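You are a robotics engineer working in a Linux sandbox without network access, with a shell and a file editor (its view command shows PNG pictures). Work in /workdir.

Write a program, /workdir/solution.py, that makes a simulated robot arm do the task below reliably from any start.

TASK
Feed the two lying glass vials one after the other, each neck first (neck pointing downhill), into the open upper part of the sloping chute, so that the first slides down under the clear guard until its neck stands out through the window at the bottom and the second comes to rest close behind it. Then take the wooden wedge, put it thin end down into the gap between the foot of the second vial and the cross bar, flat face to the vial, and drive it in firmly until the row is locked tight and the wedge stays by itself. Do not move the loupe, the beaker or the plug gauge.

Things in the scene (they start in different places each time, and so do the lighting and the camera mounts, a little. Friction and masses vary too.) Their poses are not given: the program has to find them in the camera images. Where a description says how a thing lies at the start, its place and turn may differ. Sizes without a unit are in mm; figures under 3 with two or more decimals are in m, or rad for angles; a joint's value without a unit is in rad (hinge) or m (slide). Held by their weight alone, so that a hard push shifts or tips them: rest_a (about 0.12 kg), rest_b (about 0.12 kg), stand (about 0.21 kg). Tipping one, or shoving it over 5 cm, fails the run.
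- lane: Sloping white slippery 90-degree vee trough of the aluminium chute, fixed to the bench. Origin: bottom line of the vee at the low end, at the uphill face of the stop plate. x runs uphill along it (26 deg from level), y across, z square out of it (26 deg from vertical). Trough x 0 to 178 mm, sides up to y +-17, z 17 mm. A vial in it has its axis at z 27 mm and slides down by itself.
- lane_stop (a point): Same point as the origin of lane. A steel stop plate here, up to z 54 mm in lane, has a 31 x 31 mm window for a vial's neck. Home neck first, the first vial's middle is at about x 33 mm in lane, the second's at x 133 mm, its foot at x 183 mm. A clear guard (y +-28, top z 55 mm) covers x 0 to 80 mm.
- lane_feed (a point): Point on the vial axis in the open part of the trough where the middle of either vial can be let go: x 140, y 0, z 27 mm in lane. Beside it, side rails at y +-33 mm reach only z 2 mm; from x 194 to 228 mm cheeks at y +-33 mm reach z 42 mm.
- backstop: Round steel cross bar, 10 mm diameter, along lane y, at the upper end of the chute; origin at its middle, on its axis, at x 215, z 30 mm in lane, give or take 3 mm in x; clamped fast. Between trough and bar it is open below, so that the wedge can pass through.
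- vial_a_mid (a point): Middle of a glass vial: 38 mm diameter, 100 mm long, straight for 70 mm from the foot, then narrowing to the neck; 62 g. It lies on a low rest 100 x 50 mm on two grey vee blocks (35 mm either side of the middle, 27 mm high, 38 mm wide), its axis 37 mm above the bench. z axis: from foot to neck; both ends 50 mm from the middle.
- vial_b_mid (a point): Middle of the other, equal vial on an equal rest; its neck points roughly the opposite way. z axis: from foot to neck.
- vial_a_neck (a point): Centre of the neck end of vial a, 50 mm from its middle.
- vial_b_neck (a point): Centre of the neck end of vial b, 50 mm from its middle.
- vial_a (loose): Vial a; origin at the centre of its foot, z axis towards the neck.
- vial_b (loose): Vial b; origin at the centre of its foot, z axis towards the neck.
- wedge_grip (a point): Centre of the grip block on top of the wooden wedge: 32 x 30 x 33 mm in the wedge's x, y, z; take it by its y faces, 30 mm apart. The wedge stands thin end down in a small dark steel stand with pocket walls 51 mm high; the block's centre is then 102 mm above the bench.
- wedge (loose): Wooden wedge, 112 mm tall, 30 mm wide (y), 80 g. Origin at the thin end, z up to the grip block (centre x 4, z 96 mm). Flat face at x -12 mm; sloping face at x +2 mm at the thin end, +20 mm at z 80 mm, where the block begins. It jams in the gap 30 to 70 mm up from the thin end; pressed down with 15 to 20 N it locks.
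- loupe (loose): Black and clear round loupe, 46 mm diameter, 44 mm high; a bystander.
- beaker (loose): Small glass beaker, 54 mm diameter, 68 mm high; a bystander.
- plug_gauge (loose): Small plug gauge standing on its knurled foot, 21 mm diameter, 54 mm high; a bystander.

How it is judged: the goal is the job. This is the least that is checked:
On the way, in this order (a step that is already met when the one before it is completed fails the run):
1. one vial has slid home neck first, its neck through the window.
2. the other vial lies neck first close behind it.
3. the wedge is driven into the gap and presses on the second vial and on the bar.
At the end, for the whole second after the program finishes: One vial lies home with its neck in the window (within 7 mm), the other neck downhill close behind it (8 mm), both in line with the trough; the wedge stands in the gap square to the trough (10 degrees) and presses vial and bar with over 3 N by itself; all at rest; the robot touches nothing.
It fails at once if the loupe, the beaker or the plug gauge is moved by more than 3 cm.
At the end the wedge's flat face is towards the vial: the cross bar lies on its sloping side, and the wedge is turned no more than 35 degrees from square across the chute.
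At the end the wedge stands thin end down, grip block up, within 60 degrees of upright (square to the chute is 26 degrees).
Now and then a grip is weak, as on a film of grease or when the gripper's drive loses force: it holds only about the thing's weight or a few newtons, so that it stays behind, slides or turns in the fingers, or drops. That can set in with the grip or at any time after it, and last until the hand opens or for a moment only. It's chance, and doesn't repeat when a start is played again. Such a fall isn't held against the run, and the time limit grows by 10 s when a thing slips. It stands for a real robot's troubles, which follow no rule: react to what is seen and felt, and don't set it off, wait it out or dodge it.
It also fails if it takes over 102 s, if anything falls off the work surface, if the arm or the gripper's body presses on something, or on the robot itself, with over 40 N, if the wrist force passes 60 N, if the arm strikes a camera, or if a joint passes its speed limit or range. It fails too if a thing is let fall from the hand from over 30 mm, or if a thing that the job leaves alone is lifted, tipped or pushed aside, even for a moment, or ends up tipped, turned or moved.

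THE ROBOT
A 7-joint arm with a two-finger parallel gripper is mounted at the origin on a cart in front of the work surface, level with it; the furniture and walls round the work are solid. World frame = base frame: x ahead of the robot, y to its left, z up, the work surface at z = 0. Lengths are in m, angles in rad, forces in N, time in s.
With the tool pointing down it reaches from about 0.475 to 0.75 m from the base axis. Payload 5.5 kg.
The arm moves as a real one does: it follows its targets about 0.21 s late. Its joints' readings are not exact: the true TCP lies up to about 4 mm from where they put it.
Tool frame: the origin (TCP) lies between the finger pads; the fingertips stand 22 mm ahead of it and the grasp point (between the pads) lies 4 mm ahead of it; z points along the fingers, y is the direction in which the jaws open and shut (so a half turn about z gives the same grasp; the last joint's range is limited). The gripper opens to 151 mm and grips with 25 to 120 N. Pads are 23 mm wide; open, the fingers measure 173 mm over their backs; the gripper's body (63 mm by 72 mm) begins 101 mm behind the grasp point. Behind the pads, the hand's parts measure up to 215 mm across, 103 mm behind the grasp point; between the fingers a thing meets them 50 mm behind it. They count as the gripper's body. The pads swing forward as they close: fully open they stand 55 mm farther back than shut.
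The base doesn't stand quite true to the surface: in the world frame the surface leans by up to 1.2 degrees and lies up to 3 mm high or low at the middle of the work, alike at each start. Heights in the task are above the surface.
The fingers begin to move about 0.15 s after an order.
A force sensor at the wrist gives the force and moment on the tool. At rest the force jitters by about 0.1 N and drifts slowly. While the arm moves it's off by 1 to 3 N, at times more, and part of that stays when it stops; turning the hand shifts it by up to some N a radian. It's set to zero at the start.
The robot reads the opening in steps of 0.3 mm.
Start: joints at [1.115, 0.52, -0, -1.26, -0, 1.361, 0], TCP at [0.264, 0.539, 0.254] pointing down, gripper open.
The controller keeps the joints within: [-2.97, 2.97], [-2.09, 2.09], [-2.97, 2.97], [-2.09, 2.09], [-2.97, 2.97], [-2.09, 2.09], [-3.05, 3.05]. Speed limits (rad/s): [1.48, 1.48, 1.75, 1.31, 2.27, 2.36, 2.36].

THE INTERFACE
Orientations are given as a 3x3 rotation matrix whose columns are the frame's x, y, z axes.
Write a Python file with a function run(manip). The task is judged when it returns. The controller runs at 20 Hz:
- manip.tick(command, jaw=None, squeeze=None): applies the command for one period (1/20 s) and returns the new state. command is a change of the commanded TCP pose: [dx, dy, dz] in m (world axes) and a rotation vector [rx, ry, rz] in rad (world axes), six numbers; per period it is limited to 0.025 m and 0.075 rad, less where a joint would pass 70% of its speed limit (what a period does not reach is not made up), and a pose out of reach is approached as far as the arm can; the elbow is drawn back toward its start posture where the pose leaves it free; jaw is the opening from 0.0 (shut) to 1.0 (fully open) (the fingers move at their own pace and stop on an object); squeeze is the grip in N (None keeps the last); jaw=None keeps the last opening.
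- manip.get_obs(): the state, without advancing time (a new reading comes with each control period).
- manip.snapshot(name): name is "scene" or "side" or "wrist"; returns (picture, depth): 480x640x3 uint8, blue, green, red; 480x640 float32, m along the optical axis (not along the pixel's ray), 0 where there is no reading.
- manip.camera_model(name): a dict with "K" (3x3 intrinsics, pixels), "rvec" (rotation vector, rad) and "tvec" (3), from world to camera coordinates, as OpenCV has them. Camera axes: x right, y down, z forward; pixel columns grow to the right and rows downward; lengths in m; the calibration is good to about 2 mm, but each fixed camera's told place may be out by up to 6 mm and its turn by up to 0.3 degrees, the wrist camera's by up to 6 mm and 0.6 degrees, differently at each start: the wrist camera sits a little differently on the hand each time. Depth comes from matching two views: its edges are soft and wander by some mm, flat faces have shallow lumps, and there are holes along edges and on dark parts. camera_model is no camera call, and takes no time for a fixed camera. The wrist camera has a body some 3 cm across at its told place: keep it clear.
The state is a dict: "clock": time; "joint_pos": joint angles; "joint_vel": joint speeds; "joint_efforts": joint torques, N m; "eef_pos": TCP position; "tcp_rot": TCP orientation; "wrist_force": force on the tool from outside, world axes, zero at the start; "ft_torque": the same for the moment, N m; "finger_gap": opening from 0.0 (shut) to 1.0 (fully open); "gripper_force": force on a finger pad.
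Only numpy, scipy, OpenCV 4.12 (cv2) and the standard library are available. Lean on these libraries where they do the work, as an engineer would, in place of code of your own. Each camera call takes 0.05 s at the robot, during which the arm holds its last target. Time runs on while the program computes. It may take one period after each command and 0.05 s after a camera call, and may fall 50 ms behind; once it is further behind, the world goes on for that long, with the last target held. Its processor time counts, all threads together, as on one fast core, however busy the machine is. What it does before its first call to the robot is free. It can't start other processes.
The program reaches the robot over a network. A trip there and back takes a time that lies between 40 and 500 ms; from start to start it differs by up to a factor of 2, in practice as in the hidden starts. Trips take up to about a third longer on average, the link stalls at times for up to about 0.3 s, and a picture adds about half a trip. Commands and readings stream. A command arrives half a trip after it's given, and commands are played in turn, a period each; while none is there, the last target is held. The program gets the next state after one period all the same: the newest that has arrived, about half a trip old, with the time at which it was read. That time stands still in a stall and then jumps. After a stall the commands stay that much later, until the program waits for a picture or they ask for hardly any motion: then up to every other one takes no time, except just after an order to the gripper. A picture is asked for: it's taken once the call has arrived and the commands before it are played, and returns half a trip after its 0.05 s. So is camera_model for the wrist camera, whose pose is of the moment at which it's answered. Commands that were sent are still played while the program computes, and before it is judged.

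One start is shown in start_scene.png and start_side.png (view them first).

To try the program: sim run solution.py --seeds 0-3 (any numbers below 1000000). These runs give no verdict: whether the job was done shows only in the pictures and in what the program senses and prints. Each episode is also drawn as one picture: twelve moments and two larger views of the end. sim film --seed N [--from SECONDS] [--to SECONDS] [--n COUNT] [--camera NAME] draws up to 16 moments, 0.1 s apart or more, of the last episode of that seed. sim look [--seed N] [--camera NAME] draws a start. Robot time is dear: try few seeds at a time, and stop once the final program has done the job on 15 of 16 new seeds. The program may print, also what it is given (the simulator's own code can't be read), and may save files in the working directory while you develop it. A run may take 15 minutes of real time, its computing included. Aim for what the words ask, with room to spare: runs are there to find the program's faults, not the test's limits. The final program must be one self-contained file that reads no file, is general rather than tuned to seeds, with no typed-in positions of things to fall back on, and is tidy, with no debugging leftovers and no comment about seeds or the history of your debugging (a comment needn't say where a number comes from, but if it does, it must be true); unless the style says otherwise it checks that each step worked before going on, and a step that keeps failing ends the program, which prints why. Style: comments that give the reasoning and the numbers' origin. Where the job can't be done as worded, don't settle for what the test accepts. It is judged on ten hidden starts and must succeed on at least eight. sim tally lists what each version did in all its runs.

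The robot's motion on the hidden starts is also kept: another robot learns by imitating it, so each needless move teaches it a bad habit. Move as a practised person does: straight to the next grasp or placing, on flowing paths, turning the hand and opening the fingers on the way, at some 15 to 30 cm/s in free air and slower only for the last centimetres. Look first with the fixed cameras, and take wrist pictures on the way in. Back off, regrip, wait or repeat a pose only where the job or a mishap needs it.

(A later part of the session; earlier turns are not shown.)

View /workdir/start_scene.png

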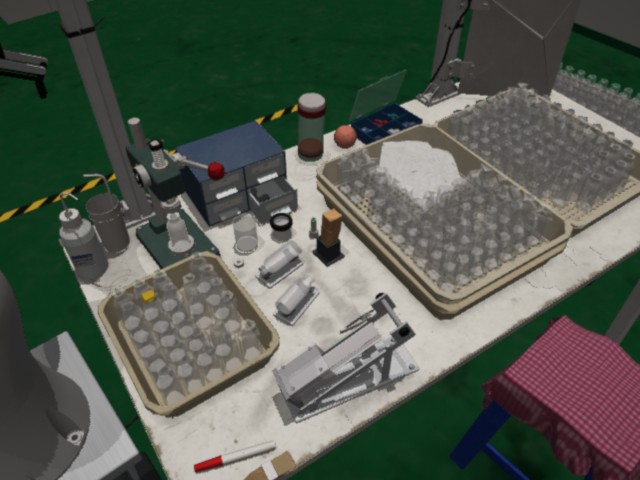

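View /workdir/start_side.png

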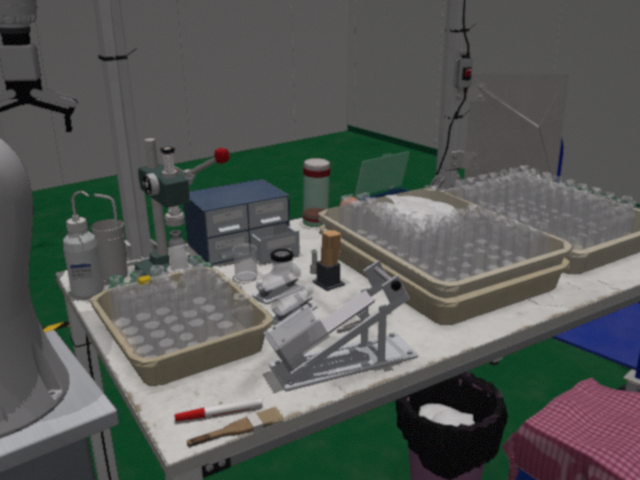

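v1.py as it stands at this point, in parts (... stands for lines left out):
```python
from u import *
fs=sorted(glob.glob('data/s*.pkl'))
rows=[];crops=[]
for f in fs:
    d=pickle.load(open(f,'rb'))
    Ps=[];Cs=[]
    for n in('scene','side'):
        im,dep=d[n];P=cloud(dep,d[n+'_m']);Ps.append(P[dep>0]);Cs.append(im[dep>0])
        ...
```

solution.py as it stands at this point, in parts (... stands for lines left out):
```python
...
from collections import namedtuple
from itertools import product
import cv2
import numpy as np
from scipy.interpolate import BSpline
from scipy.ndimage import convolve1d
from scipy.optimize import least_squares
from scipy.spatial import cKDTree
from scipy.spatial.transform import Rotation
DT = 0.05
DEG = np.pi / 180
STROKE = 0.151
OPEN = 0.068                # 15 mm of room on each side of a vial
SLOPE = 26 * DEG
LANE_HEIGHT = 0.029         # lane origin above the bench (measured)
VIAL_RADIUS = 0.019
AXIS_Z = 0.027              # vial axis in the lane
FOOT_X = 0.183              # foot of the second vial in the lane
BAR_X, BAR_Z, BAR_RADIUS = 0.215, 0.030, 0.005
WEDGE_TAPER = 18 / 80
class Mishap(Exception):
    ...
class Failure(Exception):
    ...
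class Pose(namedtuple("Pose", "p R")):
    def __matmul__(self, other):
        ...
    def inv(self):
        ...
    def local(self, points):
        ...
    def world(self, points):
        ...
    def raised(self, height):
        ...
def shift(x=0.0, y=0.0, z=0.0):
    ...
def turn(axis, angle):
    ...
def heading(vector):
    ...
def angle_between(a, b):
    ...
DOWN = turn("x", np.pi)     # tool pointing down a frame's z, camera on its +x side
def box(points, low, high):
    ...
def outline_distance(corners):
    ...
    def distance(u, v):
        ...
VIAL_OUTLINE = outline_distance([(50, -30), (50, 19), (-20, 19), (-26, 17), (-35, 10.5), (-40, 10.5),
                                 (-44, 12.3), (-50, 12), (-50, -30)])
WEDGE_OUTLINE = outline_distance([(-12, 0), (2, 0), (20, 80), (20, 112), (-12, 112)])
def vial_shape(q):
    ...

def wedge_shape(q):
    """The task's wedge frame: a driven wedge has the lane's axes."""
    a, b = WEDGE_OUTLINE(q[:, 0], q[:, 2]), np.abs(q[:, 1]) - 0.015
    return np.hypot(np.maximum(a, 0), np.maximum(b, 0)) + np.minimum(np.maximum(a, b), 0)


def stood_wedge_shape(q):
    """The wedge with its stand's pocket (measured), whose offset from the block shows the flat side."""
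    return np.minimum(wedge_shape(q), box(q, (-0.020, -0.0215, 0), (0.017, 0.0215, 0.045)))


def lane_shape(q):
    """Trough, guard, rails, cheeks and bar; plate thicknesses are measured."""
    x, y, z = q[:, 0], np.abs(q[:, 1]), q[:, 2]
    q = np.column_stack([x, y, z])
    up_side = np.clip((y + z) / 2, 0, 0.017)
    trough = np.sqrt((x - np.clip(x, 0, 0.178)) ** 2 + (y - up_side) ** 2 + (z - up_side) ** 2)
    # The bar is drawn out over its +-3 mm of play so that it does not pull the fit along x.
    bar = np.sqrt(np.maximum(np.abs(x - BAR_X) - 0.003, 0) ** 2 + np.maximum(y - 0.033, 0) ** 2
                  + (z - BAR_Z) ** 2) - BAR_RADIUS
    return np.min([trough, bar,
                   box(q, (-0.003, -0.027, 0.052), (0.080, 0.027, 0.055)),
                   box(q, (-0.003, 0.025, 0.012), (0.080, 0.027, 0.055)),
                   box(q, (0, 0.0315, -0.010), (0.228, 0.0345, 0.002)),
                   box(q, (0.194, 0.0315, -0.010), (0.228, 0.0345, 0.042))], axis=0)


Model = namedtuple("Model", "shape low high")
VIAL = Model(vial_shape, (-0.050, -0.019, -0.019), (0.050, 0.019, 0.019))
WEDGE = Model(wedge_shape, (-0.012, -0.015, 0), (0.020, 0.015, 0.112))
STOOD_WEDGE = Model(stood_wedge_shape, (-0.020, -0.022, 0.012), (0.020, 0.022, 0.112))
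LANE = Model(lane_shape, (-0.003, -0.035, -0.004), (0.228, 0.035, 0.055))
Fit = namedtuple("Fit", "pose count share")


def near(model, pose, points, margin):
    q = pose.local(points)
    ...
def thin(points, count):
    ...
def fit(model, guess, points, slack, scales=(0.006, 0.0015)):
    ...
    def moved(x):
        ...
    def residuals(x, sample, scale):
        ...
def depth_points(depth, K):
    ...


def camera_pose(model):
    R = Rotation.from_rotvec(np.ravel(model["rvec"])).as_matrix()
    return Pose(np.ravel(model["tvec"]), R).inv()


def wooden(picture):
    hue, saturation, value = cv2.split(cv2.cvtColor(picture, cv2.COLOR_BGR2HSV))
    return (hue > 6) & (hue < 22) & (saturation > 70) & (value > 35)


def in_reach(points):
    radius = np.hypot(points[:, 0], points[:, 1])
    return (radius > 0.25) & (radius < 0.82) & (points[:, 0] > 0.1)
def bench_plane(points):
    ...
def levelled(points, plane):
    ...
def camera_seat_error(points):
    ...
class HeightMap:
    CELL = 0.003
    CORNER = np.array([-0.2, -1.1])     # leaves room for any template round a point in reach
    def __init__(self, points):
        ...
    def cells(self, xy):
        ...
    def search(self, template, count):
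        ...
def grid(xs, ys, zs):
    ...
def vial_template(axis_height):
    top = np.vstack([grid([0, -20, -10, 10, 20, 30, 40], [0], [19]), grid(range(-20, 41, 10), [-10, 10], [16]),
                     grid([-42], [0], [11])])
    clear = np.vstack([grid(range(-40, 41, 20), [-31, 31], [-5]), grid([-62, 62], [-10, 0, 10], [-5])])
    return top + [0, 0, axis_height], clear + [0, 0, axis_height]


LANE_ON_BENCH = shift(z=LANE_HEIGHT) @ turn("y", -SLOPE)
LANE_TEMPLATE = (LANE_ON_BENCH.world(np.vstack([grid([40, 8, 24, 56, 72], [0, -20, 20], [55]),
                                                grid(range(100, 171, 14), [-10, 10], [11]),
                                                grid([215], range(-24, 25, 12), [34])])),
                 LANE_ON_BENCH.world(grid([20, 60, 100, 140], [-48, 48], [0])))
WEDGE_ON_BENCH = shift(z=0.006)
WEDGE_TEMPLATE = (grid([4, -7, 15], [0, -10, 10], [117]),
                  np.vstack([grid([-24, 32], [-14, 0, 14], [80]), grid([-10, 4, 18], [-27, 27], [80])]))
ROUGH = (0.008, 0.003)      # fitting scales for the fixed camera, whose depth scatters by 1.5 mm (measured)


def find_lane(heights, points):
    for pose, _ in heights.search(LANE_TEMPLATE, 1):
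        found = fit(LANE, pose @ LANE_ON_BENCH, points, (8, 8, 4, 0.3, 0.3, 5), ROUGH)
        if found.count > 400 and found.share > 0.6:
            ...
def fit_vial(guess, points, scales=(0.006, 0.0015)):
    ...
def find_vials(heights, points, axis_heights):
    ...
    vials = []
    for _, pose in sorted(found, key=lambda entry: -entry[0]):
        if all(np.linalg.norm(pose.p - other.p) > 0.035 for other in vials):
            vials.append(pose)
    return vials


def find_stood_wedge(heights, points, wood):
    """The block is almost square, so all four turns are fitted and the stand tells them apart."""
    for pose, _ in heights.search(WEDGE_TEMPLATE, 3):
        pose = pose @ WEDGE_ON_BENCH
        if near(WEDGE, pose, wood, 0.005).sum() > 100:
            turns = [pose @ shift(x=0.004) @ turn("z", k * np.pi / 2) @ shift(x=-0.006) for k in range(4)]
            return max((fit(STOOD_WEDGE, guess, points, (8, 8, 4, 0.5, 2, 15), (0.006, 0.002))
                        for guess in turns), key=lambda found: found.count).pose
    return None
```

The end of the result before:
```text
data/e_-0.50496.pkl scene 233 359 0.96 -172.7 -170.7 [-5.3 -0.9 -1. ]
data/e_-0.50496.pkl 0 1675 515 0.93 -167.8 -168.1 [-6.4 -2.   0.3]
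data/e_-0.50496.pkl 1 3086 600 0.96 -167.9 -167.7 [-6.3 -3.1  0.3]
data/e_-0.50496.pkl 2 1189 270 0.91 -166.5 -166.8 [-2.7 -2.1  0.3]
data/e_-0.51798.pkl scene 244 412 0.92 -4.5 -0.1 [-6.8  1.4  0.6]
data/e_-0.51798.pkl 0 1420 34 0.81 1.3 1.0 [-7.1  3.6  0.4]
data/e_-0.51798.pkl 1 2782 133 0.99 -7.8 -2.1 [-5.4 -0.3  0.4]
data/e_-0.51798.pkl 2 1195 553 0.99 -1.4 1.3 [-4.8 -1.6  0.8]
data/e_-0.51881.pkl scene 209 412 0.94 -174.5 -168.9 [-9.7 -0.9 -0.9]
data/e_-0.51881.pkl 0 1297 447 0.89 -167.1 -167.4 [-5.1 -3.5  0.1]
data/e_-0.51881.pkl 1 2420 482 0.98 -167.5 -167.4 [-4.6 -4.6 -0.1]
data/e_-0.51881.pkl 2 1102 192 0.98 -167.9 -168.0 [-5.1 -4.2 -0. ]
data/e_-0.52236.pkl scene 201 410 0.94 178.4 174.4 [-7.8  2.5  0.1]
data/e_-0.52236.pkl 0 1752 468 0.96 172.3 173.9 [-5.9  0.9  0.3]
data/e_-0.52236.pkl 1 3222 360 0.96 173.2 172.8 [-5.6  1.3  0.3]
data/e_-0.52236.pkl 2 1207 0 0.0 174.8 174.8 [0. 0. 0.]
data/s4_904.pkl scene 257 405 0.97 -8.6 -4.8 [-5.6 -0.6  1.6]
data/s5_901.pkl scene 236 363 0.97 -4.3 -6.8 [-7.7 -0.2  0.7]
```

```bash
cd /workdir; python3 - <<'E'
s=open('solution.py').read()
a=s.index('def stood_wedge_shape');b=s.index('def lane_shape')
s=s[:a]+'''def stand_shape(q):
    """Pocket and base plate of the wedge's stand (measured)."""
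    return np.minimum(box(q, (-0.0185, -0.021, 0), (0.0185, 0.021, 0.051)),
                      box(q, (-0.025, -0.027, -0.010), (0.025, 0.027, 0.006)))


'''+s[b:]
s=s.replace('STOOD_WEDGE = Model(stood_wedge_shape, (-0.020, -0.022, 0.012), (0.020, 0.022, 0.112))','STAND = Model(stand_shape, (-0.025, -0.027, 0), (0.025, 0.027, 0.051))')
s=s[:s.index('def find_stood_wedge')]
s=s.replace('''def wooden(picture):
    hue, saturation, value = cv2.split(cv2.cvtColor(picture, cv2.COLOR_BGR2HSV))
''','''View = namedtuple("View", "points hsv")


def wooden(hsv):
    hue, saturation, value = hsv.T
''')
s=s.replace('''WEDGE_ON_BENCH = shift(z=0.006)
WEDGE_TEMPLATE = (grid([4, -7, 15], [0, -10, 10], [117]),
                  np.vstack([grid([-24, 32], [-14, 0, 14], [80]), grid([-10, 4, 18], [-27, 27], [80])]))
''','''BLOCK_TEMPLATE = (grid([0, -11, 11], [0, -10, 10], [117]),
                  np.vstack([grid([-28, 28], [-14, 0, 14], [80]), grid([-14, 0, 14], [-27, 27], [80])]))
''')
s+='''def find_stood_wedge(heights, view):
    """The wedge in its stand, or None."""
    points, brightness = view.points, view.hsv[:, 2]
    wood = points[wooden(view.hsv) & (points[:, 2] > 0.085)]
    dark = points[brightness < 0.35 * np.median(brightness[np.abs(points[:, 2]) < 0.004])]
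    for pose, _ in heights.search(BLOCK_TEMPLATE, 3):
        block = fit(WEDGE, pose @ shift(-0.004, 0, 0.006), wood, (8, 8, 4, 0.5, 0.5, 15), (0.006, 0.002))
        if block.count < 80:
            continue
        under = shift(*block.pose.world([0.004, 0, 0.096])[:2]) @ turn("z", heading(block.pose.R[:, 0]))
        stand = fit(STAND, under, dark, (12, 12, 1, 0.1, 0.1, 3), (0.006, 0.002))
        # The block is almost square, but it overhangs the stand towards the sloping side, by 5 to
        # 10 mm (measured), and the wedge leans 2 degrees that way.
        quarter = np.round(heading(under.R.T @ (under.p - stand.pose.p)) / (np.pi / 2))
        return under @ turn("z", quarter * np.pi / 2) @ shift(-0.007, 0, 0.006) @ turn("y", 2 * DEG)
    return None


# ---------------------------------------------------------------- arm

JOINT_SPEEDS = np.array([1.48, 1.48, 1.31, 2.27, 2.36, 2.36])       # all but joint 3
JOINT_RANGES = np.array([2.8, 2.0, 2.03, 2.8, 2.0, 2.9])            # a little inside the limits


def joint_angles(p, R):
    """Joints 1, 2, 4, 5, 6, 7 for arrays of tool poses, with joint 3 at zero as the controller prefers.

    The link lengths reproduce the tool pose that the robot reports from its joints.
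    """
    shoulder, upper, fore, hand = 0.36, 0.42, 0.40, 0.3872
    wrist = p - hand * R[:, :, 2]
    q1, out, up = heading(wrist.T), np.hypot(wrist[:, 0], wrist[:, 1]), wrist[:, 2] - shoulder
    bend = np.arccos(np.clip((out ** 2 + up ** 2 - upper ** 2 - fore ** 2) / (2 * upper * fore), -1, 1))
    q2 = np.arctan2(out, up) - np.arctan2(fore * np.sin(bend), upper + fore * np.cos(bend))
    forearm = Rotation.from_euler("ZY", np.column_stack([q1, q2 + bend]))
    wrist_joints = (forearm.inv() * Rotation.from_matrix(R * [-1, -1, 1])).as_euler("ZYZ")
    return np.column_stack([q1, q2, -bend, wrist_joints])


def within_reach(p, R):
    q = joint_angles(p, R)
    return (np.abs(q) < JOINT_RANGES).all(axis=1) & (q[:, 2] < -0.35) & (q[:, 4] > 0.3)


def stacked(poses):
    return np.array([pose.p for pose in poses]), np.array([pose.R for pose in poses])


def to_coordinates(poses):
    """Position, yaw and tilt, the yaw wound so that blending never takes the last joint past its stop."""
    p, R = stacked(poses)
    axis = np.cross([0, 0, -1], R[:, :, 2])
    tilt = axis / np.sinc(np.arccos(np.clip(-R[:, 2, 2], -1, 1)) / np.pi)[:, None]
    yaw = heading(Rotation.from_rotvec(-tilt).apply(R[:, :, 0]).T)
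    q = joint_angles(p, R)
    yaw += 2 * np.pi * np.round((q[:, 0] - q[:, 5] - yaw) / (2 * np.pi))
    return np.column_stack([p, yaw, tilt[:, :2]])


def from_coordinates(x):
    tilt = Rotation.from_rotvec(np.column_stack([x[:, 4:], np.zeros(len(x))]))
    return x[:, :3], (tilt * Rotation.from_euler("z", x[:, 3:4])).as_matrix() @ DOWN.R


def curve(poses, count):
    """A path from the first pose to the last that rounds the corners at those between."""
    degree = min(2, len(poses) - 1)
    knots = np.r_[[0] * degree, np.linspace(0, 1, len(poses) - degree + 1), [1] * degree]
    return BSpline(knots, to_coordinates(poses), degree)(np.linspace(0, 1, count))


def timed(x, first_speed, last_speed):
    """One point of the path for each period, within what the controller passes on in full."""
    p, R = from_coordinates(x)
    steps = np.linalg.norm(np.diff(p, axis=0), axis=1)
    gone = np.cumsum(steps)
    speed = np.minimum(0.28, np.minimum(first_speed + 6 * gone, last_speed + 5 * (gone[-1] - gone)))
    turns = Rotation.from_matrix(R[1:] @ R[:-1].transpose(0, 2, 1)).magnitude()
    joints = np.abs(np.diff(np.unwrap(joint_angles(p, R), axis=0), axis=0)) / (0.62 * JOINT_SPEEDS)
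    times = np.r_[0, np.cumsum(np.max([steps / speed, turns / 1.42, joints.max(axis=1)], axis=0) + 1e-6)]
    window = np.hanning(9)      # eases the start, the stop and the corners
    ticks = np.arange(-2, np.ceil(times[-1] / DT) + 4) * DT
    x = np.column_stack([np.interp(ticks, times, column) for column in x.T])
    return convolve1d(x, window / window.sum(), axis=0, mode="nearest")


class Arm:
    def __init__(self, manip):
        self.manip = manip
        self.state = manip.get_obs()
        self.target = self.pose
        self.held_width = None
        self.forces = [self.state["wrist_force"]]

    @property
    def pose(self):
        return Pose(np.array(self.state["eef_pos"]), np.array(self.state["tcp_rot"]))

    @property
    def gap(self):
        return self.state["finger_gap"] * STROKE

    def force(self, periods=1):
        return np.mean(self.forces[-periods:], axis=0)

    def step(self, pose, opening=None, squeeze=None):
        rotation = Rotation.from_matrix(pose.R @ self.target.R.T).as_rotvec()
        self.state = self.manip.tick(np.r_[pose.p - self.target.p, rotation],
                                     jaw=None if opening is None else opening / STROKE, squeeze=squeeze)
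        self.target = pose
        self.forces.append(self.state["wrist_force"])
        if self.held_width and self.gap < self.held_width - 0.012:
            self.held_width = None
            raise Mishap("it slipped out of the fingers")

    def wait(self, seconds):
        for _ in range(round(seconds / DT)):
            self.step(self.target)

    def move(self, *poses, opening=None, first_speed=0.28, last_speed=0.12, bump=15):
        """Follow a rounded path; on meeting more than `bump` newtons, back off a little."""
        resting, trail = self.force(3), [self.pose] * 6
        path = timed(curve((self.target,) + poses, 150), first_speed, last_speed)
        for p, R in zip(*from_coordinates(path)):
            self.step(Pose(p, R), opening)
            opening = None
            trail.append(self.pose)
            if np.linalg.norm(self.force() - resting) > bump:
                self.move(trail[-6], first_speed=0.28, last_speed=0.28, bump=np.inf)
                raise Mishap("the hand ran into something")

    def settle(self, distance):
        """Wait until the arm is that near its target; if it stops short, take the target from the arm."""
        for _ in range(24):
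            if np.linalg.norm(self.pose.p - self.target.p) < distance:
                return
            self.step(self.target)
        self.target = self.pose

    def grip(self, width, squeeze):
        self.step(self.target, 0.0, squeeze)
        for _ in range(40):
            before = self.gap
            self.step(self.target)
            if self.gap < width + 0.008 and before - self.gap < 0.0004 and self.state["gripper_force"] > 0.5:
                break
        if abs(self.gap - width) > 0.005:
            raise Mishap(f"the fingers closed to {1000 * self.gap:.0f} mm")
        self.held_width = width

    def release(self):
        width, self.held_width = self.gap, None
        self.step(self.target, OPEN)
        for _ in range(30):
            if self.gap > min(width + 0.004, OPEN - 0.002):
                return
            self.step(self.target)
        raise Failure("the fingers do not open")


# ---------------------------------------------------------------- keeping clear

# The hand at OPEN as spheres in the tool frame: x, y, z and radius with room to spare, in mm.
HAND = np.array([(0, side * y, z, r) for side in (-1, 1)
                 for y, z, r in ((40, 4, 15), (42, -18, 17), (52, -48, 26), (42, -80, 30))]
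                + [(0, 0, -120, 60), (0, 0, -170, 65), (0, 0, -220, 70), (0, 0, -270, 80), (0, 0, -325, 90),
                   (0, 0, -387, 110), (81, 20, -201, 45)]) / 1000


def intrusion(tree, p, R):
    """How deep the seen surroundings reach into the hand's spheres at the worst of the poses."""
    centres = p[:, None] + HAND[:, :3] @ R.transpose(0, 2, 1)
    return max(0.0, (HAND[:, 3] - tree.query(centres, distance_upper_bound=0.12)[0]).max())


def voxels(points, size=0.005, least=1):
    cells = np.round(points / size).astype(np.int64)
    _, first, counts = np.unique(cells @ [1 << 24, 1 << 12, 1], return_index=True, return_counts=True)
    return points[first[counts >= least]]


def surroundings(points, hand):
    """What the hand may hit. Things that rise towards the picture's upper edge are taken to go on up."""
    q = hand.local(points)
    own = (np.hypot(q[:, 0], q[:, 1]) < 0.14) & (q[:, 2] < 0.05)
    points = voxels(points[in_reach(points) & (points[:, 2] > 0.015) & ~own], 0.008, 2)
    posts = voxels(points[points[:, 2] > 0.37] * [1, 1, 0], 0.01)
    return np.vstack([points] + [posts + [0, 0, z] for z in np.arange(0.37, 0.9, 0.03)])


def way_in(start, goal, tree):
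    """Corners of the shortest swing from the start to the work that passes inside or over what is between."""
    first, last = heading(start.p), heading(goal.p)
    options = []
    for radius, height in product((0.52, 0.44, 0.40, 0.36, 0.33, 0.30), (0.26, 0.32, 0.38, 0.44)):
        corners = [turn("z", azimuth) @ shift(radius, 0, height) @ DOWN
                   for azimuth in first + (last - first) * np.array([0.08, 0.5, 0.9])]
        corners.append(goal @ shift(z=-0.5 * (height - goal.p[2])))
        p, R = from_coordinates(curve([start, *corners, goal], 40))
        if within_reach(p, R).all():
            length = np.linalg.norm(np.diff(p, axis=0), axis=1).sum()
            options.append((length + 30 * intrusion(tree, p, R), corners))
    if not options:
        raise Failure("there is no way in to the work")
    return min(options, key=lambda option: option[0])[1]


# ---------------------------------------------------------------- the job

# Middle of a vial as it is let go: between the guard and the bar, 4 mm above its seat.
FEED = shift(0.143, 0, AXIS_Z + 0.004)
# The fingers hold a vial by its centre of mass. Their tips pass its axis by 11 mm, which keeps them
# above the trough's edges at FEED.
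VIAL_BALANCE = shift(x=0.005)
VIAL_IN_PADS = shift(z=-0.0085)
# The wedge is held by the upper 28 mm of its block, which keeps the fingertips above the bar.
WEDGE_GRASP = shift(0.004, 0, 0.105) @ DOWN
LOOK_BACK = shift(z=-0.085)     # from a grasp to where its wrist picture is taken
Grasp = namedtuple("Grasp", "roll hold")        # the tool is at vial @ roll @ hold


class Job:
    def __init__(self, manip):
        self.manip = manip
        self.arm = Arm(manip)
        self.scene_model = manip.camera_model("scene")
        wrist_model = manip.camera_model("wrist")
        self.wrist_K = wrist_model["K"]
        self.wrist_mount = self.arm.pose.inv() @ camera_pose(wrist_model)
        self.seat_known = False
        self.bench = None

        view = self.scene_view()
        heights = HeightMap(view.points)
        self.lane = self.scene_lane = find_lane(heights, view.points)
        self.vials = find_vials(heights, view.points, [0.035])[:2]
        self.wedge = find_stood_wedge(heights, view)
        if len(self.vials) < 2 or self.wedge is None:
            raise Failure("the two vials and the wedge are not all to be seen")
        # The vial nearer the chute goes first, so that neither is carried over the other.
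        self.vials.sort(key=lambda vial: np.linalg.norm(vial.p - self.lane.p))
        fixed = surroundings(view.points, self.arm.pose)
        for vial in self.vials:
            fixed = fixed[~near(VIAL, vial, fixed, 0.012)]
        self.fixed = fixed
        self.tree = cKDTree(fixed)
        self.exit = None        # corners by which the hand leaves the place where it is

    # ---- looking

    def scene_view(self):
        """The scene camera's points, with heights counted from the bench."""
        picture, depth = self.manip.snapshot("scene")
        points, pixels = depth_points(depth, self.scene_model["K"])
        points = camera_pose(self.scene_model).world(points)
        if self.bench is None:
            self.bench = bench_plane(points)
        keep = in_reach(points) & (points[:, 2] > -0.03)
        return View(levelled(points[keep], self.bench), cv2.cvtColor(picture, cv2.COLOR_BGR2HSV)[pixels][keep])

    def wrist_view(self):
        """The wrist camera's points without those of the hand, and the pose the hand had."""
        self.arm.settle(0.006)      # the rest is covered while the call travels
        picture, depth = self.manip.snapshot("wrist")
        self.arm.state = self.manip.get_obs()
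        points, pixels = depth_points(depth, self.wrist_K)
        points = self.wrist_mount.world(points)
        if not self.seat_known:
            error = camera_seat_error(points)
            self.wrist_mount, points = shift(*-error) @ self.wrist_mount, points - error
            self.seat_known = True
        x, y, z = points.T
        between = (np.abs(y) < self.arm.gap / 2 - 0.002) & (z > -0.04)
        keep = (z > 0.026) | between | ((np.abs(x) > 0.026) & (z > -0.05))
        tool = self.arm.pose
        return View(tool.world(points[keep]), cv2.cvtColor(picture, cv2.COLOR_BGR2HSV)[pixels][keep]), tool

    def refine_lane(self, points):
        found = fit(LANE, self.lane, points, (5, 6, 5, 0.4, 0.4, 1.2), (0.005, 0.0015))
        if found.count < 300:
            raise Mishap("the chute is not clear in the wrist picture")
        self.lane = found.pose

    def vial_in_trough(self):
        """The vial in the open part of the trough, in the lane's frame, or None."""
        points = self.scene_lane.local(self.scene_view().points)
        points = points[(points[:, 0] > 0.088) & (np.abs(points[:, 1]) < 0.026) & (points[:, 2] > 0.022)
                        & (points[:, 0] < 0.203) & (points[:, 2] < 0.09)]
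        return fit_vial(shift(FOOT_X - 0.05, 0, AXIS_Z), points, ROUGH) if len(points) > 100 else None

    # ---- vials

    def travel(self, goal):
        corners = way_in(self.arm.target, goal, self.tree) if self.exit is None else self.exit
        self.arm.move(*corners, goal, opening=OPEN, first_speed=0.1)
        self.exit = []

    def choose_grasp(self, vial):
        """The plainest grasp that is clear of the surroundings and within reach both here and at the chute.

        The hand may roll about the vial, lean along it (which leaves it more upright at the chute), and
        face either way; facing the way it travels spares turning it next to the things on the bench.
        """
        options = []
        for flip, lean, roll in product((0, np.pi), (9, 4, 14), (0, -8, 8, -16, 16, -24, 24)):
            grasp = Grasp(turn("x", roll * DEG),
                          VIAL_BALANCE @ turn("y", lean * DEG) @ turn("z", flip) @ DOWN @ VIAL_IN_PADS)
            tool = vial @ grasp.roll @ grasp.hold
            p, R = stacked([tool, tool @ shift(z=-0.04), tool @ LOOK_BACK, self.lane @ FEED @ grasp.hold])
            if within_reach(p, R).all():
                cost = 10 * abs(joint_angles(p, R)[0, 5]) + 0.2 * abs(roll) + 0.2 * abs(lean - 9)
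                options.append((cost + 1000 * intrusion(self.tree, p[:3], R[:3]), grasp))
        if not options:
            raise Failure("a vial lies out of reach")
        return min(options, key=lambda option: option[0])[1]

    def pick_vial(self, vial, fed):
        grasp = self.choose_grasp(vial)
        self.travel(vial @ grasp.roll @ grasp.hold @ LOOK_BACK)
        view, _ = self.wrist_view()
        if fed and self.vial_in_trough():
            raise Mishap("the first vial has not slid home")
        seen = fit_vial(vial, view.points)
        if seen.count < 500 or seen.share < 0.8:
            raise Mishap("the vial is not where it was seen")
        if seen.pose.R[:, 0] @ vial.R[:, 0] < 0:
            grasp = self.choose_grasp(seen.pose)
        tool = seen.pose @ grasp.roll @ grasp.hold
        self.arm.move(tool @ shift(z=-0.05), tool, last_speed=0.06)
        self.arm.settle(0.008)      # the rest is covered while the fingers close
        self.arm.grip(2 * VIAL_RADIUS, 40)
        return grasp.hold.inv()

    def feed_vial(self, held):
        arm, tool = self.arm, self.arm.target
        # Seen from a little to the side, the trough is not hidden by the vial.
        side = np.sign(self.lane.local(tool.p)[1])
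        arm.move(tool @ shift(z=-0.04), tool @ shift(z=-0.13),
                 self.lane @ shift(0.130, side * 0.09, 0.09) @ held.inv(),
                 self.lane @ shift(0.135, side * 0.04, 0.09) @ held.inv(), first_speed=0.08)
        view, tool = self.wrist_view()
        seen = fit(VIAL, tool @ held, view.points, (12, 1, 5, 0.1, 12, 1))
        if seen.count < 500 or seen.share < 0.8:
            raise Mishap("the vial has turned in the fingers")
        held = tool.inv() @ seen.pose
        self.refine_lane(view.points[~near(VIAL, seen.pose, view.points, 0.008)])
        goal = self.lane @ FEED
        arm.move(goal @ shift(z=0.055) @ held.inv(), goal @ shift(z=0.025) @ held.inv(), goal @ held.inv(),
                 last_speed=0.04)
        arm.settle(0.004)
        arm.release()
        self.exit = [goal @ shift(z=0.03) @ held.inv(), goal @ shift(-0.005, 0, 0.075) @ held.inv()]

    # ---- wedge

    def pick_wedge(self):
        tool = self.wedge @ WEDGE_GRASP
        # Short of the wedge and to the chute's side, the camera sees the block's top and a side face.
        aside = 0.035 * np.sign(self.wedge.local(self.lane.p)[1])
        look = self.wedge @ shift(-0.02, aside, 0.075) @ WEDGE_GRASP
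        self.exit.append(self.lane @ shift(0.14, 0.12 * np.sign(self.lane.local(tool.p)[1]), 0.1) @ DOWN)
        self.exit[-1] = Pose(self.exit[-1].p, Rotation.from_matrix([self.exit[-2].R, look.R]).mean().as_matrix())
        self.exit.pop()
        self.travel(look)
        view, _ = self.wrist_view()
        second = self.vial_in_trough()
        if second is None or second.pose.R[0, 0] < 0.95 or abs(second.pose.p[0] + 0.05 - FOOT_X) > 0.008:
            raise Mishap("the second vial does not lie close behind the first")
        points = view.points[self.wedge.local(view.points)[:, 2] > 0.055]
        seen = fit(WEDGE, self.wedge, points, (8, 8, 6, 0.7, 1.5, 8))
        if seen.count < 400 or seen.share < 0.8:
            raise Mishap("the wedge is not where it was seen")
        tool = seen.pose @ WEDGE_GRASP
        self.arm.move(tool @ shift(z=-0.06), tool @ shift(z=-0.03), tool, last_speed=0.06)
        self.arm.settle(0.008)
        self.arm.grip(0.030, 40)
        return WEDGE_GRASP.inv()

    def find_seat(self, points):
        """The pose in which the wedge jams between the second vial's foot and the bar."""
        self.refine_lane(points)
        q = self.lane.local(points)
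        on_bar = q[(np.abs(q[:, 0] - BAR_X) < 0.011) & (np.abs(q[:, 1]) < 0.026) & (np.abs(q[:, 2] - 0.033) < 0.006)]
        vial = fit(VIAL, shift(FOOT_X - 0.05, 0, AXIS_Z), q[(q[:, 2] > 0.02) & (q[:, 0] > 0.09) & (q[:, 0] < 0.2)],
                   (3, 1, 1, 0.1, 0.3, 0.3), (0.003, 0.0015))
        if len(on_bar) < 40 or vial.count < 100:
            raise Mishap("the gap is not clear in the wrist picture")
        bar = least_squares(lambda c: np.hypot(on_bar[:, 0] - c[0], on_bar[:, 2] - c[1]) - BAR_RADIUS,
                            [BAR_X, BAR_Z], loss="cauchy", f_scale=0.001).x[0]
        foot = vial.pose.p[0] + 0.05
        jam_height = (bar - BAR_RADIUS * np.hypot(1, WEDGE_TAPER) - foot - 0.014) / WEDGE_TAPER
        print("bar", bar, "foot", foot, "jam", jam_height)
        return self.lane @ shift(foot + 0.012, 0, BAR_Z - jam_height)

    def set_wedge(self, held):
        arm, tool = self.arm, self.arm.target
        side = np.sign(self.lane.local(tool.p)[1])
        # Straight up until the thin end has left the pocket.
        arm.move(tool @ shift(z=-0.03), tool @ shift(z=-0.075), tool.raised(0.14),
                 self.lane @ shift(0.18, side * 0.11, 0.065) @ held.inv(),
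                 self.lane @ shift(0.18, side * 0.045, 0.065) @ held.inv(), first_speed=0.08)
        view, tool = self.wrist_view()
        seen = fit(WEDGE, tool @ held, view.points[wooden(view.hsv)], (4, 1, 6, 0.5, 8, 1))
        if seen.count < 400 or seen.share < 0.8:
            raise Mishap("the wedge has turned in the fingers")
        held = tool.inv() @ seen.pose
        seat = self.find_seat(view.points[~near(WEDGE, seen.pose, view.points, 0.008)])
        self.seat = seat

        def above(height):      # in the middle of the room that the taper leaves at that height
            return seat @ shift(height * WEDGE_TAPER / 2, 0, height) @ held.inv()
        lift = 0.062 - self.lane.local(seat.p)[2]
        arm.move(above(lift) @ shift(x=-0.003), above(0.06), above(0.018), last_speed=0.03)
        self.drive(seat @ held.inv())
        arm.release()
        arm.move(arm.target @ shift(z=-0.06), first_speed=0.08)

    def drive(self, seated):
        arm, R = self.arm, self.lane.R
        arm.settle(0.002)
        zero = arm.force(3)
        for i in range(200):
            f = (arm.force() - zero) @ R
            print(i, arm.state["clock"], ((arm.target.p - seated.p) @ R * 1e3).round(2), ((arm.pose.p - seated.p) @ R * 1e3).round(2), f.round(1), (arm.state["ft_torque"] @ R).round(2), round(arm.state["gripper_force"], 1))
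            if f[2] > 20:
                break
            v = np.array([0.0003 * f[0], 0.0003 * f[1], -0.008 if f[2] < 2 else -0.002])
            arm.step(Pose(arm.target.p + R @ v * DT, arm.target.R))
        for i in range(10):
            arm.wait(DT)
            f = (arm.force() - zero) @ R
            print(i, arm.state["clock"], ((arm.target.p - seated.p) @ R * 1e3).round(2), ((arm.pose.p - seated.p) @ R * 1e3).round(2), f.round(1), (arm.state["ft_torque"] @ R).round(2))

    def do(self):
        for fed, vial in enumerate(self.vials):
            self.feed_vial(self.pick_vial(vial, fed))
        self.set_wedge(self.pick_wedge())


def run(manip):
    try:
        Job(manip).do()
    except (Failure, Mishap) as reason:
        print("stopped:", reason)
'''
open('solution.py','w').write(s)
E
cat > mkdev.py <<'E'
# builds dev.py = solution.py + logging
import sys
s=open('/workdir/solution.py').read()
s+='''

import pickle as _pk, time as _tm, traceback as _tb
_LOG={'ticks':[],'snaps':[]}
_of=fit
def fit(model,guess,points,*a,**k):
    r=_of(model,guess,points,*a,**k)
    if _M.n:
        d=guess.inv()@r.pose
        print('   %.2f fit'%_M.t,model.shape.__name__[:5],r.count,round(r.share,2),(r.pose.p*1e3).round(1),'d',(d.p*1e3).round(1),np.degrees(Rotation.from_matrix(d.R).as_rotvec()).round(1))
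    return r
class _M:
    n=0;t=0
    def __init__(s,m): s.m=m
    def get_obs(s): return s.m.get_obs()
    def camera_model(s,n):
        r=s.m.camera_model(n);_LOG[n]=r;return r
    def snapshot(s,n):
        r=s.m.snapshot(n);_LOG['snaps'].append((n,r,s.m.get_obs()));return r
    def tick(s,c,jaw=None,squeeze=None):
        o=s.m.tick(c,jaw=jaw,squeeze=squeeze);_M.n+=1;_M.t=o['clock'];_LOG['ticks'].append((c,jaw,o));return o
def _wrap(cls,name):
    f=getattr(cls,name)
    def g(self,*a,**k):
        print('%.2f'%_M.t,name)
        r=f(self,*a,**k)
        if name=='choose_grasp': print('   grasp',np.degrees(Rotation.from_matrix(r.roll.R).as_rotvec()).round(),np.degrees(Rotation.from_matrix(r.hold.R@DOWN.R).as_euler('YZX')).round() if 0 else r.hold.R[0].round(2))
        if name=='grip': print('   gap %.1f force %.1f'%(self.gap*1e3,self.state['gripper_force']))
        return r
    setattr(cls,name,g)
for _n in ('choose_grasp','pick_vial','feed_vial','pick_wedge','set_wedge','drive','survey'):
    if hasattr(Job,_n): _wrap(Job,_n)
for _n in ('grip','release'): _wrap(Arm,_n)
_oc=camera_seat_error
def camera_seat_error(p):
    e=_oc(p);print('   seat err',(e*1e3).round(1));return e
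_oi=Job.__init__
def _init(self,m):
    _LOG['job']=self;_oi(self,m)
Job.__init__=_init
_run=run
def run(manip):
    try:
        _run(_M(manip))
        EXTRA
    except Exception: print(_tb.format_exc())
    _LOG.pop('job',None)
    print('tag %.5f'%_LOG['scene']['tvec'][0])
    _pk.dump(_LOG,open('/workdir/data/r_%.5f.pkl'%_LOG['scene']['tvec'][0],'wb'))
'''.replace('EXTRA','_extra(_LOG["job"])' if len(sys.argv)>1 else 'pass')
if len(sys.argv)>1: s+=open(sys.argv[1]).read()
open('/workdir/dev.py','w').write(s)
E
cat > t3.py <<'E'
from solution import *
import solution as S, pickle,glob,time
class M:
    def __init__(s,d): s.d=d
    def get_obs(s): return s.d['obs']
    def camera_model(s,n): return s.d[n+'_m']
    def snapshot(s,n): return s.d[n]
for f in sorted(glob.glob('data/s*.pkl')):
    d=pickle.load(open(f,'rb'));t=time.process_time();j=Job(M(d));t1=time.process_time()
    print(f,'init %.2f'%(t1-t),'wedge',round(heading(j.wedge.R[:,0])/DEG))
    for v in j.vials[::-1]:
        t=time.process_time();g=j.choose_grasp(v);tool=v@g.roll@g.hold
        print(' ',v.p.round(3),round(heading(v.R[:,0])/DEG),np.degrees(Rotation.from_matrix(g.roll.R).as_rotvec()).round(),g.hold.R[0].round(2),'intr',round(intrusion(j.tree,*stacked([tool,tool@LOOK_BACK])),3),joint_angles(*stacked([j.lane@FEED@g.hold])).round(2),'%.2f'%(time.process_time()-t))
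    t=time.process_time();c=way_in(j.arm.target,tool@LOOK_BACK,j.tree);x=curve([j.arm.target,*c,tool@LOOK_BACK],150)
    print('  way',np.hypot(*c[1].p[:2]).round(2),c[1].p[2],intrusion(j.tree,*from_coordinates(x)),len(timed(x,.1,.12))*DT,'%.2f'%(time.process_time()-t), np.abs(timed(x,.1,.12)[[0,-1]]-x[[0,-1]]).max())
print(joint_angles(*stacked([j.arm.pose])))
E
OMP_NUM_THREADS=1 OPENBLAS_NUM_THREADS=1 python3 t3.py
```

```text
data/s0_864.pkl init 0.57 wedge -2
  [0.55  0.005 0.036] 10 [0. 0. 0.] [ 0.99  0.   -0.16] intr 0.0 [[-0.63  0.41 -1.83  0.28  0.69 -0.8 ]] 0.05
  [ 0.56  -0.09   0.034] -168 [8. 0. 0.] [-0.99  0.   -0.16] intr 0.0 [[-0.63  0.41 -1.83  0.28  0.69  2.34]] 0.05
  way 0.36 0.26 0.0004078464973289904 3.35 0.08 0.0003108797327467938
data/s1_869.pkl init 0.55 wedge -5
  [ 0.542 -0.02   0.036] -156 [-8.  0.  0.] [-0.99  0.   -0.16] intr 0.0 [[-0.63  0.4  -1.84  0.24  0.66  2.47]] 0.04
  [ 0.532 -0.131  0.035] 17 [-16.   0.   0.] [ 0.99  0.   -0.16] intr 0.0 [[-0.63  0.4  -1.84  0.24  0.66 -0.67]] 0.03
  way 0.36 0.26 0.0 3.4000000000000004 0.06 0.00031147479460524874
data/s2_866.pkl init 0.39 wedge 6
  [0.566 0.018 0.035] 18 [-8.  0.  0.] [ 0.99  0.   -0.16] intr 0.0 [[-0.59  0.4  -1.84  0.12  0.62 -0.4 ]] 0.04
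  [ 0.552 -0.113  0.034] 175 [0. 0. 0.] [-0.99  0.   -0.16] intr 0.0 [[-0.59  0.4  -1.84  0.12  0.62  2.74]] 0.05
  way 0.4 0.26 0.0 3.35 0.09 0.00029461902764493786
data/s3_865.pkl init 0.58 wedge 7
  [ 0.547 -0.015  0.034] 163 [-8.  0.  0.] [-1.    0.   -0.07] intr 0.0 [[-0.6   0.4  -1.88  0.22  0.51  2.67]] 0.05
  [ 0.562 -0.109  0.035] 9 [-8.  0.  0.] [ 0.99  0.   -0.16] intr 0.0 [[-0.58  0.44 -1.77  0.12  0.65 -0.37]] 0.05
  way 0.4 0.38 0.0 3.8000000000000003 0.07 0.00026810732653703706
data/s4_904.pkl init 0.50 wedge -9
  [ 0.542 -0.02   0.034] 169 [-8.  0.  0.] [-1.    0.   -0.07] intr 0.0 [[-0.53  0.45 -1.8   0.23  0.54  2.64]] 0.04
  [ 0.553 -0.113  0.035] -3 [0. 0. 0.] [ 0.99  0.   -0.16] intr 0.0 [[-0.51  0.49 -1.7   0.14  0.68 -0.4 ]] 0.04
  way 0.4 0.25999999999999995 0.0 3.45 0.09 0.00029451619349951663
data/s5_901.pkl init 0.40 wedge -4
  [0.537 0.008 0.036] -159 [-8.  0.  0.] [-1.    0.   -0.07] intr 0.0 [[-0.56  0.38 -1.91  0.19  0.49  2.71]] 0.04
  [ 0.548 -0.086  0.036] 25 [-16.   0.   0.] [ 0.99  0.   -0.16] intr 0.0 [[-0.54  0.42 -1.81  0.1   0.62 -0.34]] 0.04
  way 0.4 0.44 0.0 3.9000000000000004 0.09 0.00024737024118115514
[[ 1.11500180e+00  5.20207636e-01 -1.26021876e+00  1.81228850e-06
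   1.36117308e+00 -4.00659141e-06]]
```

```bash
cd /workdir; python3 - <<'E'
s=open('solution.py').read()
s=s.replace('''    ticks = np.arange(-2, np.ceil(times[-1] / DT) + 4) * DT''','''    ticks = np.arange(-2, np.ceil(times[-1] / DT) + 4) * DT''')
s=s.replace('''def intrusion(tree, p, R):''','''def intrusion(tree, p, R, margin=0.0):''')
s=s.replace('''(HAND[:, 3] - tree.query(centres, distance_upper_bound=0.12)[0])''','''(HAND[:, 3] + margin - tree.query(centres, distance_upper_bound=0.15)[0])''')
s=s.replace("30 * intrusion(tree, p, R)","30 * intrusion(tree, p[:-6], R[:-6], 0.03)")
s=s.replace('''        self.exit.append(self.lane @ shift(0.14, 0.12 * np.sign(self.lane.local(tool.p)[1]), 0.1) @ DOWN)
        self.exit[-1] = Pose(self.exit[-1].p, Rotation.from_matrix([self.exit[-2].R, look.R]).mean().as_matrix())
        self.exit.pop()
''','').replace('''        tool = self.wedge @ WEDGE_GRASP
        # Short''','''        # Short''')
open('solution.py','w').write(s)
E
cat >> t3.py <<'E'
for f in sorted(glob.glob('data/s*.pkl')):
    d=pickle.load(open(f,'rb'));j=Job(M(d))
    for v in j.vials:
        s=np.sign(v.R[0,0]);tool=v@VIAL_BALANCE@turn('y',9*DEG)@turn('z',0 if s>0 else np.pi)@DOWN@VIAL_IN_PADS
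        dd,ii=j.tree.query(tool.world(HAND[:,:3]));k=(HAND[:,3]-dd).argmax();print(HAND[k],(HAND[k,3]-dd[k]).round(3),j.fixed[ii[k]].round(3),v.local(j.fixed[ii[k]]).round(3))
E
OMP_NUM_THREADS=1 OPENBLAS_NUM_THREADS=1 python3 t3.py | grep -v intr
```

```text
data/s0_864.pkl init 0.43 wedge -2
  way 0.4 0.44 0.0 3.95 0.05 0.0002482495380896621
data/s1_869.pkl init 0.46 wedge -5
  way 0.4 0.44 0.0 4.0 0.08 0.0002489535927847619
data/s2_866.pkl init 0.57 wedge 6
  way 0.3 0.32 0.0 3.75 0.07 0.00033432072817007885
data/s3_865.pkl init 0.55 wedge 7
  way 0.36 0.44 0.0 4.1000000000000005 0.08 0.0002756475922096602
data/s4_904.pkl init 0.63 wedge -9
  way 0.36 0.37999999999999995 0.0 3.9000000000000004 0.06 0.00029242993811640083
data/s5_901.pkl init 0.47 wedge -4
  way 0.4 0.44 0.0 3.9000000000000004 0.08 0.00024737024118115514
[[ 1.11500180e+00  5.20207636e-01 -1.26021876e+00  1.81228850e-06
   1.36117308e+00 -4.00659141e-06]]
[ 0.     0.    -0.325  0.09 ] -0.05 [0.469 0.025 0.323] [ 0.08  -0.131  0.285]
[ 0.    -0.052 -0.048  0.026] -0.031 [0.548 0.105 0.06 ] [0.016 0.099 0.023]
[ 0.    -0.052 -0.048  0.026] -0.059 [ 0.449 -0.084  0.06 ] [-0.065  0.069  0.028]
[ 0.    0.   -0.27  0.08] 0.01 [0.472 0.026 0.315] [ 0.054 -0.07   0.278]
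[ 0.     0.    -0.325  0.09 ] -0.063 [0.463 0.027 0.321] [ 0.119 -0.131  0.28 ]
[ 0.    -0.052 -0.048  0.026] -0.019 [0.563 0.104 0.06 ] [0.025 0.082 0.025]
[ 0.    0.   -0.12  0.06] -0.072 [ 0.676 -0.029  0.116] [0.129 0.062 0.074]
[ 0.    0.   -0.27  0.08] 0.038 [0.471 0.022 0.316] [ 0.088 -0.012  0.281]
[ 0.    0.   -0.12  0.06] -0.05 [ 0.666 -0.102  0.115] [0.118 0.017 0.072]
[ 0.    0.   -0.27  0.08] 0.034 [0.473 0.026 0.313] [ 0.081 -0.032  0.278]
[ 0.    0.   -0.12  0.06] -0.055 [ 0.672 -0.1    0.119] [ 0.108 -0.065  0.082]
[ 0.    0.   -0.27  0.08] 0.034 [0.467 0.028 0.313] [ 0.059 -0.044  0.277]
```

```bash
cd /workdir; python3 - <<'E'
s=open('solution.py').read()
s=s.replace('''                cost = 10 * abs(joint_angles(p, R)[0, 5]) + 0.2''','''                facing = np.cos(heading(vial.R[:, 0]) + flip - heading(vial.p))
                cost = -15 * facing + 0.2''')
s=s.replace("face either way; facing the way it travels spares turning it next to the things on the bench.","face either way; with the camera outward, as it travels, it need not turn next to the things.")
open('solution.py','w').write(s)
E
python3 mkdev.py; time sim run dev.py --seeds 0-1
```

```text
seed 0: ran (8.74 s, 0.24 s of it while the program computed)
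  peaks (forces smoothed over 0.04 s; joint_speed as a share of its limit): {'wrist_N': 4.41, 'joint_speed': 0.45}
  printed:
    0.00 pick_vial
    0.00 choose_grasp
       grasp [0. 0. 0.] [ 0.99  0.   -0.16]
       seat err [-2.1  1.9 -1.1]
       4.85 fit vial_ 3296 1.0 [ 563.1 -110.5   33.7] d [ 0.9 -1.7 -2. ] [-0.   0.1  0.4]
       4.85 fit vial_ 2254 0.69 [ 564.9 -110.1   34.3] d [-2.7  1.6 -1.4] [-0.   8.2  0.2]
    6.12 grip
       gap 36.0 force 40.8
    6.66 feed_vial
    stopped: it slipped out of the fingers
    tag -0.50496
seed 1: ran (8.56 s, 0.36 s of it while the program computed)
  peaks (forces smoothed over 0.04 s; joint_speed as a share of its limit): {'wrist_N': 7.97, 'joint_speed': 0.38}
  printed:
    0.00 pick_vial
    0.00 choose_grasp
       grasp [0. 0. 0.] [-0.99  0.   -0.16]
       seat err [-1.4 -3.9  0.2]
       4.83 fit vial_ 3603 0.99 [559.4 -92.3  32.6] d [ 1.2  1.8 -1.1] [-0.   2.4  2.2]
       4.83 fit vial_ 2581 0.71 [558.1 -92.2  33.1] d [-2.5 -1.5 -0.8] [-0.   5.3  4.3]
    6.02 grip
       gap 35.6 force 39.7
    6.56 feed_vial
    stopped: it slipped out of the fingers
    tag -0.52236
seed 0 drawn, picture: /workdir/pics/film_12_0.png
seed 1 drawn, picture: /workdir/pics/film_12_1.png
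2 run

real	0m57.612s
user	0m0.053s
sys	0m0.016s
```

```bash
cd /workdir; cat > lg.py <<'E'
import pickle,sys,numpy as np
d=pickle.load(open(f'data/r_{sys.argv[1]}.pkl','rb'))
for c,j,o in d['ticks']:
    if float(sys.argv[2])<o['clock']<float(sys.argv[3]): print('%.2f'%o['clock'],j,(o['eef_pos']*1e3).round(1),o['wrist_force'].round(1),o['ft_torque'].round(2),'gap %.1f gf %.1f'%(o['finger_gap']*151,o['gripper_force']))
E
python3 lg.py -0.50496 5.8 9;python3 lg.py -0.52236 5.8 9; sim film --seed 0 --from 6 --to 8.7 --n 12 --camera wrist
```

```text
5.81 None [ 573.3 -108.6   83.6] [ 0.8 -0.2 -0.4] [ 0.02 -0.2  -0.01] gap 67.9 gf 0.0
5.87 None [ 572.3 -108.9   73.4] [ 0.4 -0.9 -0.9] [ 0.01 -0.22 -0.  ] gap 67.9 gf 0.0
5.90 None [ 571.8 -109.    68.2] [ 0.2 -1.1 -0.6] [-0.   -0.23  0.01] gap 67.9 gf 0.0
5.96 None [ 570.9 -109.2   60.3] [ 0.5  0.  -1.2] [ 0.01 -0.23  0.  ] gap 67.9 gf 0.0
6.01 None [ 570.3 -109.4   55. ] [ 0.2  0.2 -0.9] [ 0.03 -0.22 -0.  ] gap 67.9 gf 0.0
6.06 None [ 569.9 -109.4   51. ] [ 0.5 -0.2 -1.1] [ 0.02 -0.21  0.  ] gap 67.9 gf 0.0
6.12 None [ 569.5 -109.5   47.7] [ 0.1 -0.1 -0.9] [ 0.01 -0.21  0.  ] gap 67.9 gf 0.0
6.16 0.0 [ 569.3 -109.5   46.1] [ 0.1 -0.1 -0.5] [ 0.01 -0.22 -0.  ] gap 67.9 gf 0.0
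6.21 None [ 569.1 -109.6   44.7] [ 0.1 -0.4 -0.4] [ 0.01 -0.23  0.01] gap 67.9 gf 0.0
6.27 None [ 569.1 -109.6   43.7] [ 0.1 -0.6 -0.3] [ 0.01 -0.21 -0.  ] gap 67.9 gf 0.0
6.31 None [ 569.  -109.6   43.3] [ 0.  -0.3 -0.4] [ 0.02 -0.21  0.  ] gap 67.9 gf 0.0
6.35 None [ 569.  -109.6   43. ] [ 0.3 -0.1  0.1] [ 0.02 -0.23 -0.  ] gap 67.9 gf 0.0
6.42 None [ 569.  -109.6   42.7] [ 0.3 -0.1 -0.4] [ 0.01 -0.24  0.  ] gap 65.5 gf 0.0
6.47 None [ 569.  -109.6   42.6] [ 0.2 -0.2 -0. ] [ 0.02 -0.23 -0.02] gap 57.7 gf 0.0
6.50 None [ 569.  -109.6   42.5] [ 0.4  0.  -0.1] [ 0.02 -0.22 -0.01] gap 52.3 gf 0.0
6.57 None [ 569.  -109.6   42.4] [ 0.3 -0.4 -0.3] [ 0.01 -0.23 -0.  ] gap 41.8 gf 0.0
6.61 None [ 569.  -109.6   42.4] [0.3 0.7 8.6] [ 0.09  0.21 -0.02] gap 36.0 gf 41.2
6.66 None [ 569.  -109.6   42.5] [-0.1  0.2  4.5] [ 0.1   0.01 -0.03] gap 36.0 gf 40.8
6.72 None [ 569.  -109.6   42.5] [-0.3 -0.1  4.4] [ 0.1  -0.01 -0.02] gap 36.0 gf 40.8
6.77 None [ 569.  -109.6   42.5] [-0.  -0.   4.5] [ 0.11  0.01 -0.02] gap 36.0 gf 40.8
6.82 None [ 569.  -109.6   42.5] [0.3 0.2 4. ] [ 0.12 -0.02 -0.03] gap 36.0 gf 40.8
6.87 None [ 569.  -109.6   42.5] [ 0.3  0.2 -0. ] [ 0.14 -0.24 -0.01] gap 37.3 gf 14.9
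6.92 None [ 568.9 -109.5   42.4] [ 0.1  0.  -0.5] [ 0.1  -0.23  0.  ] gap 38.0 gf 3.4
6.96 None [ 568.9 -109.5   42.6] [ 0.1  0.1 -0.6] [ 0.1  -0.21  0.  ] gap 38.0 gf 1.7
7.02 None [ 569.  -109.5   43.3] [ 0.1  0.  -1. ] [ 0.09 -0.21 -0.  ] gap 38.0 gf 1.3
7.07 None [ 569.1 -109.5   44.9] [ 0.  -0.2 -1.2] [ 0.05 -0.23 -0.  ] gap 38.0 gf 1.2
7.11 None [ 569.3 -109.4   47.1] [-0.2  0.2 -1.7] [ 0.02 -0.23 -0.  ] gap 38.0 gf 1.2
7.17 None [ 569.9 -109.4   52.2] [ 0.2  0.3 -1.1] [-0.01 -0.23  0.01] gap 38.0 gf 0.6
7.22 None [ 570.6 -109.3   58.4] [-0.3  0.  -2. ] [-0.01 -0.21 -0.  ] gap 36.7 gf 0.1
7.27 None [ 571.6 -109.1   66.6] [-0.5  0.2 -1.9] [ 0.   -0.23 -0.01] gap 30.2 gf 0.0
7.31 None [ 572.6 -109.    74.5] [ 0.5  0.1 -1.4] [ 0.01 -0.23 -0.01] gap 20.0 gf 0.0
5.82 None [552.3 -93.9  66.9] [-0.8  0.  -1.6] [-0.07  0.21  0.  ] gap 67.9 gf 0.0
5.87 None [552.6 -94.   60.1] [ 0.1  0.  -1.1] [-0.07  0.21 -0.  ] gap 67.9 gf 0.0
5.92 None [552.9 -94.   54.7] [-0.7  0.  -1.4] [-0.07  0.19 -0.  ] gap 67.9 gf 0.0
5.96 None [553.1 -94.   51.1] [-0.6 -0.1 -1.5] [-0.08  0.2   0.  ] gap 67.9 gf 0.0
6.02 None [553.3 -93.9  47.4] [-0.2  0.4 -1.1] [-0.07  0.2   0.  ] gap 67.9 gf 0.0
6.07 0.0 [553.4 -93.9  45.3] [-0.  -0.2 -0.4] [-0.06  0.2  -0.  ] gap 67.9 gf 0.0
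6.12 None [553.5 -93.9  43.9] [-0.2  0.2 -0.5] [-0.05  0.2  -0.  ] gap 67.9 gf 0.0
6.16 None [553.6 -93.9  43.1] [ 0.1  0.  -0.5] [-0.05  0.19  0.  ] gap 67.9 gf 0.0
6.22 None [553.6 -93.8  42.4] [-0.4  0.2  0.1] [-0.08  0.2   0.  ] gap 67.9 gf 0.0
6.26 None [553.7 -93.8  42.1] [-0.4  0.2 -0.2] [-0.06  0.19  0.  ] gap 67.9 gf 0.0
6.32 None [553.7 -93.8  41.8] [-0.4 -0.1 -0.6] [-0.07  0.19 -0.01] gap 60.4 gf 0.0
6.37 None [553.7 -93.8  41.6] [-0.5 -0.2 -0.3] [-0.06  0.2  -0.02] gap 52.3 gf 0.0
6.41 None [553.7 -93.8  41.5] [-0.5 -0.1 -0.1] [-0.06  0.19  0.  ] gap 45.8 gf 0.0
6.47 None [553.8 -93.8  41.5] [-1.6  0.8  6.2] [0.09 0.25 0.02] gap 36.7 gf 18.0
6.51 None [553.8 -93.8  41.6] [-1.9  0.3  7.7] [0.1  0.62 0.03] gap 35.6 gf 39.7
6.56 None [553.8 -93.8  41.6] [-1.8 -0.   7.6] [0.09 0.54 0.03] gap 35.6 gf 39.7
6.61 None [553.9 -93.8  41.6] [-2.   0.4  7.8] [0.12 0.55 0.03] gap 35.6 gf 39.7
6.67 None [553.9 -93.8  41.6] [-0.7  0.1  2.3] [0.04 0.25 0.01] gap 35.6 gf 40.9
6.72 None [553.8 -93.8  41.5] [-0.6  0.1  2.7] [0.02 0.22 0.01] gap 35.6 gf 41.0
6.77 None [553.8 -93.8  41.4] [-0.3 -0.2 -0. ] [-0.09  0.19  0.  ] gap 37.3 gf 6.1
6.82 None [553.7 -93.8  41.6] [-0.3 -0.1 -0.8] [-0.1   0.21  0.01] gap 37.3 gf 2.8
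6.87 None [553.6 -93.8  42.1] [ 0.1  0.1 -1. ] [-0.1   0.19 -0.  ] gap 37.3 gf 2.6
6.92 None [553.5 -93.9  43.3] [-0.5  0.1 -1.6] [-0.14  0.16  0.  ] gap 37.3 gf 2.4
6.97 None [553.2 -93.9  45.6] [-0.3 -0.  -1.3] [-0.14  0.17 -0.01] gap 37.3 gf 2.3
7.01 None [552.9 -93.9  48.8] [-0.3 -0.5 -2.2] [-0.13  0.17 -0.02] gap 37.3 gf 2.2
7.07 None [552.3 -94.1  55.2] [ 0.2 -0.5 -2. ] [-0.17  0.16 -0.  ] gap 37.3 gf 0.5
7.12 None [551.7 -94.3  62.8] [-1.   1.5 -0.8] [-0.03  0.21  0.01] gap 32.9 gf 0.3
7.17 None [551.  -94.5  72. ] [-0.5  0.9 -1.7] [-0.05  0.21  0.01] gap 21.4 gf 0.0
picture: /workdir/pics/part_0_0.png
```

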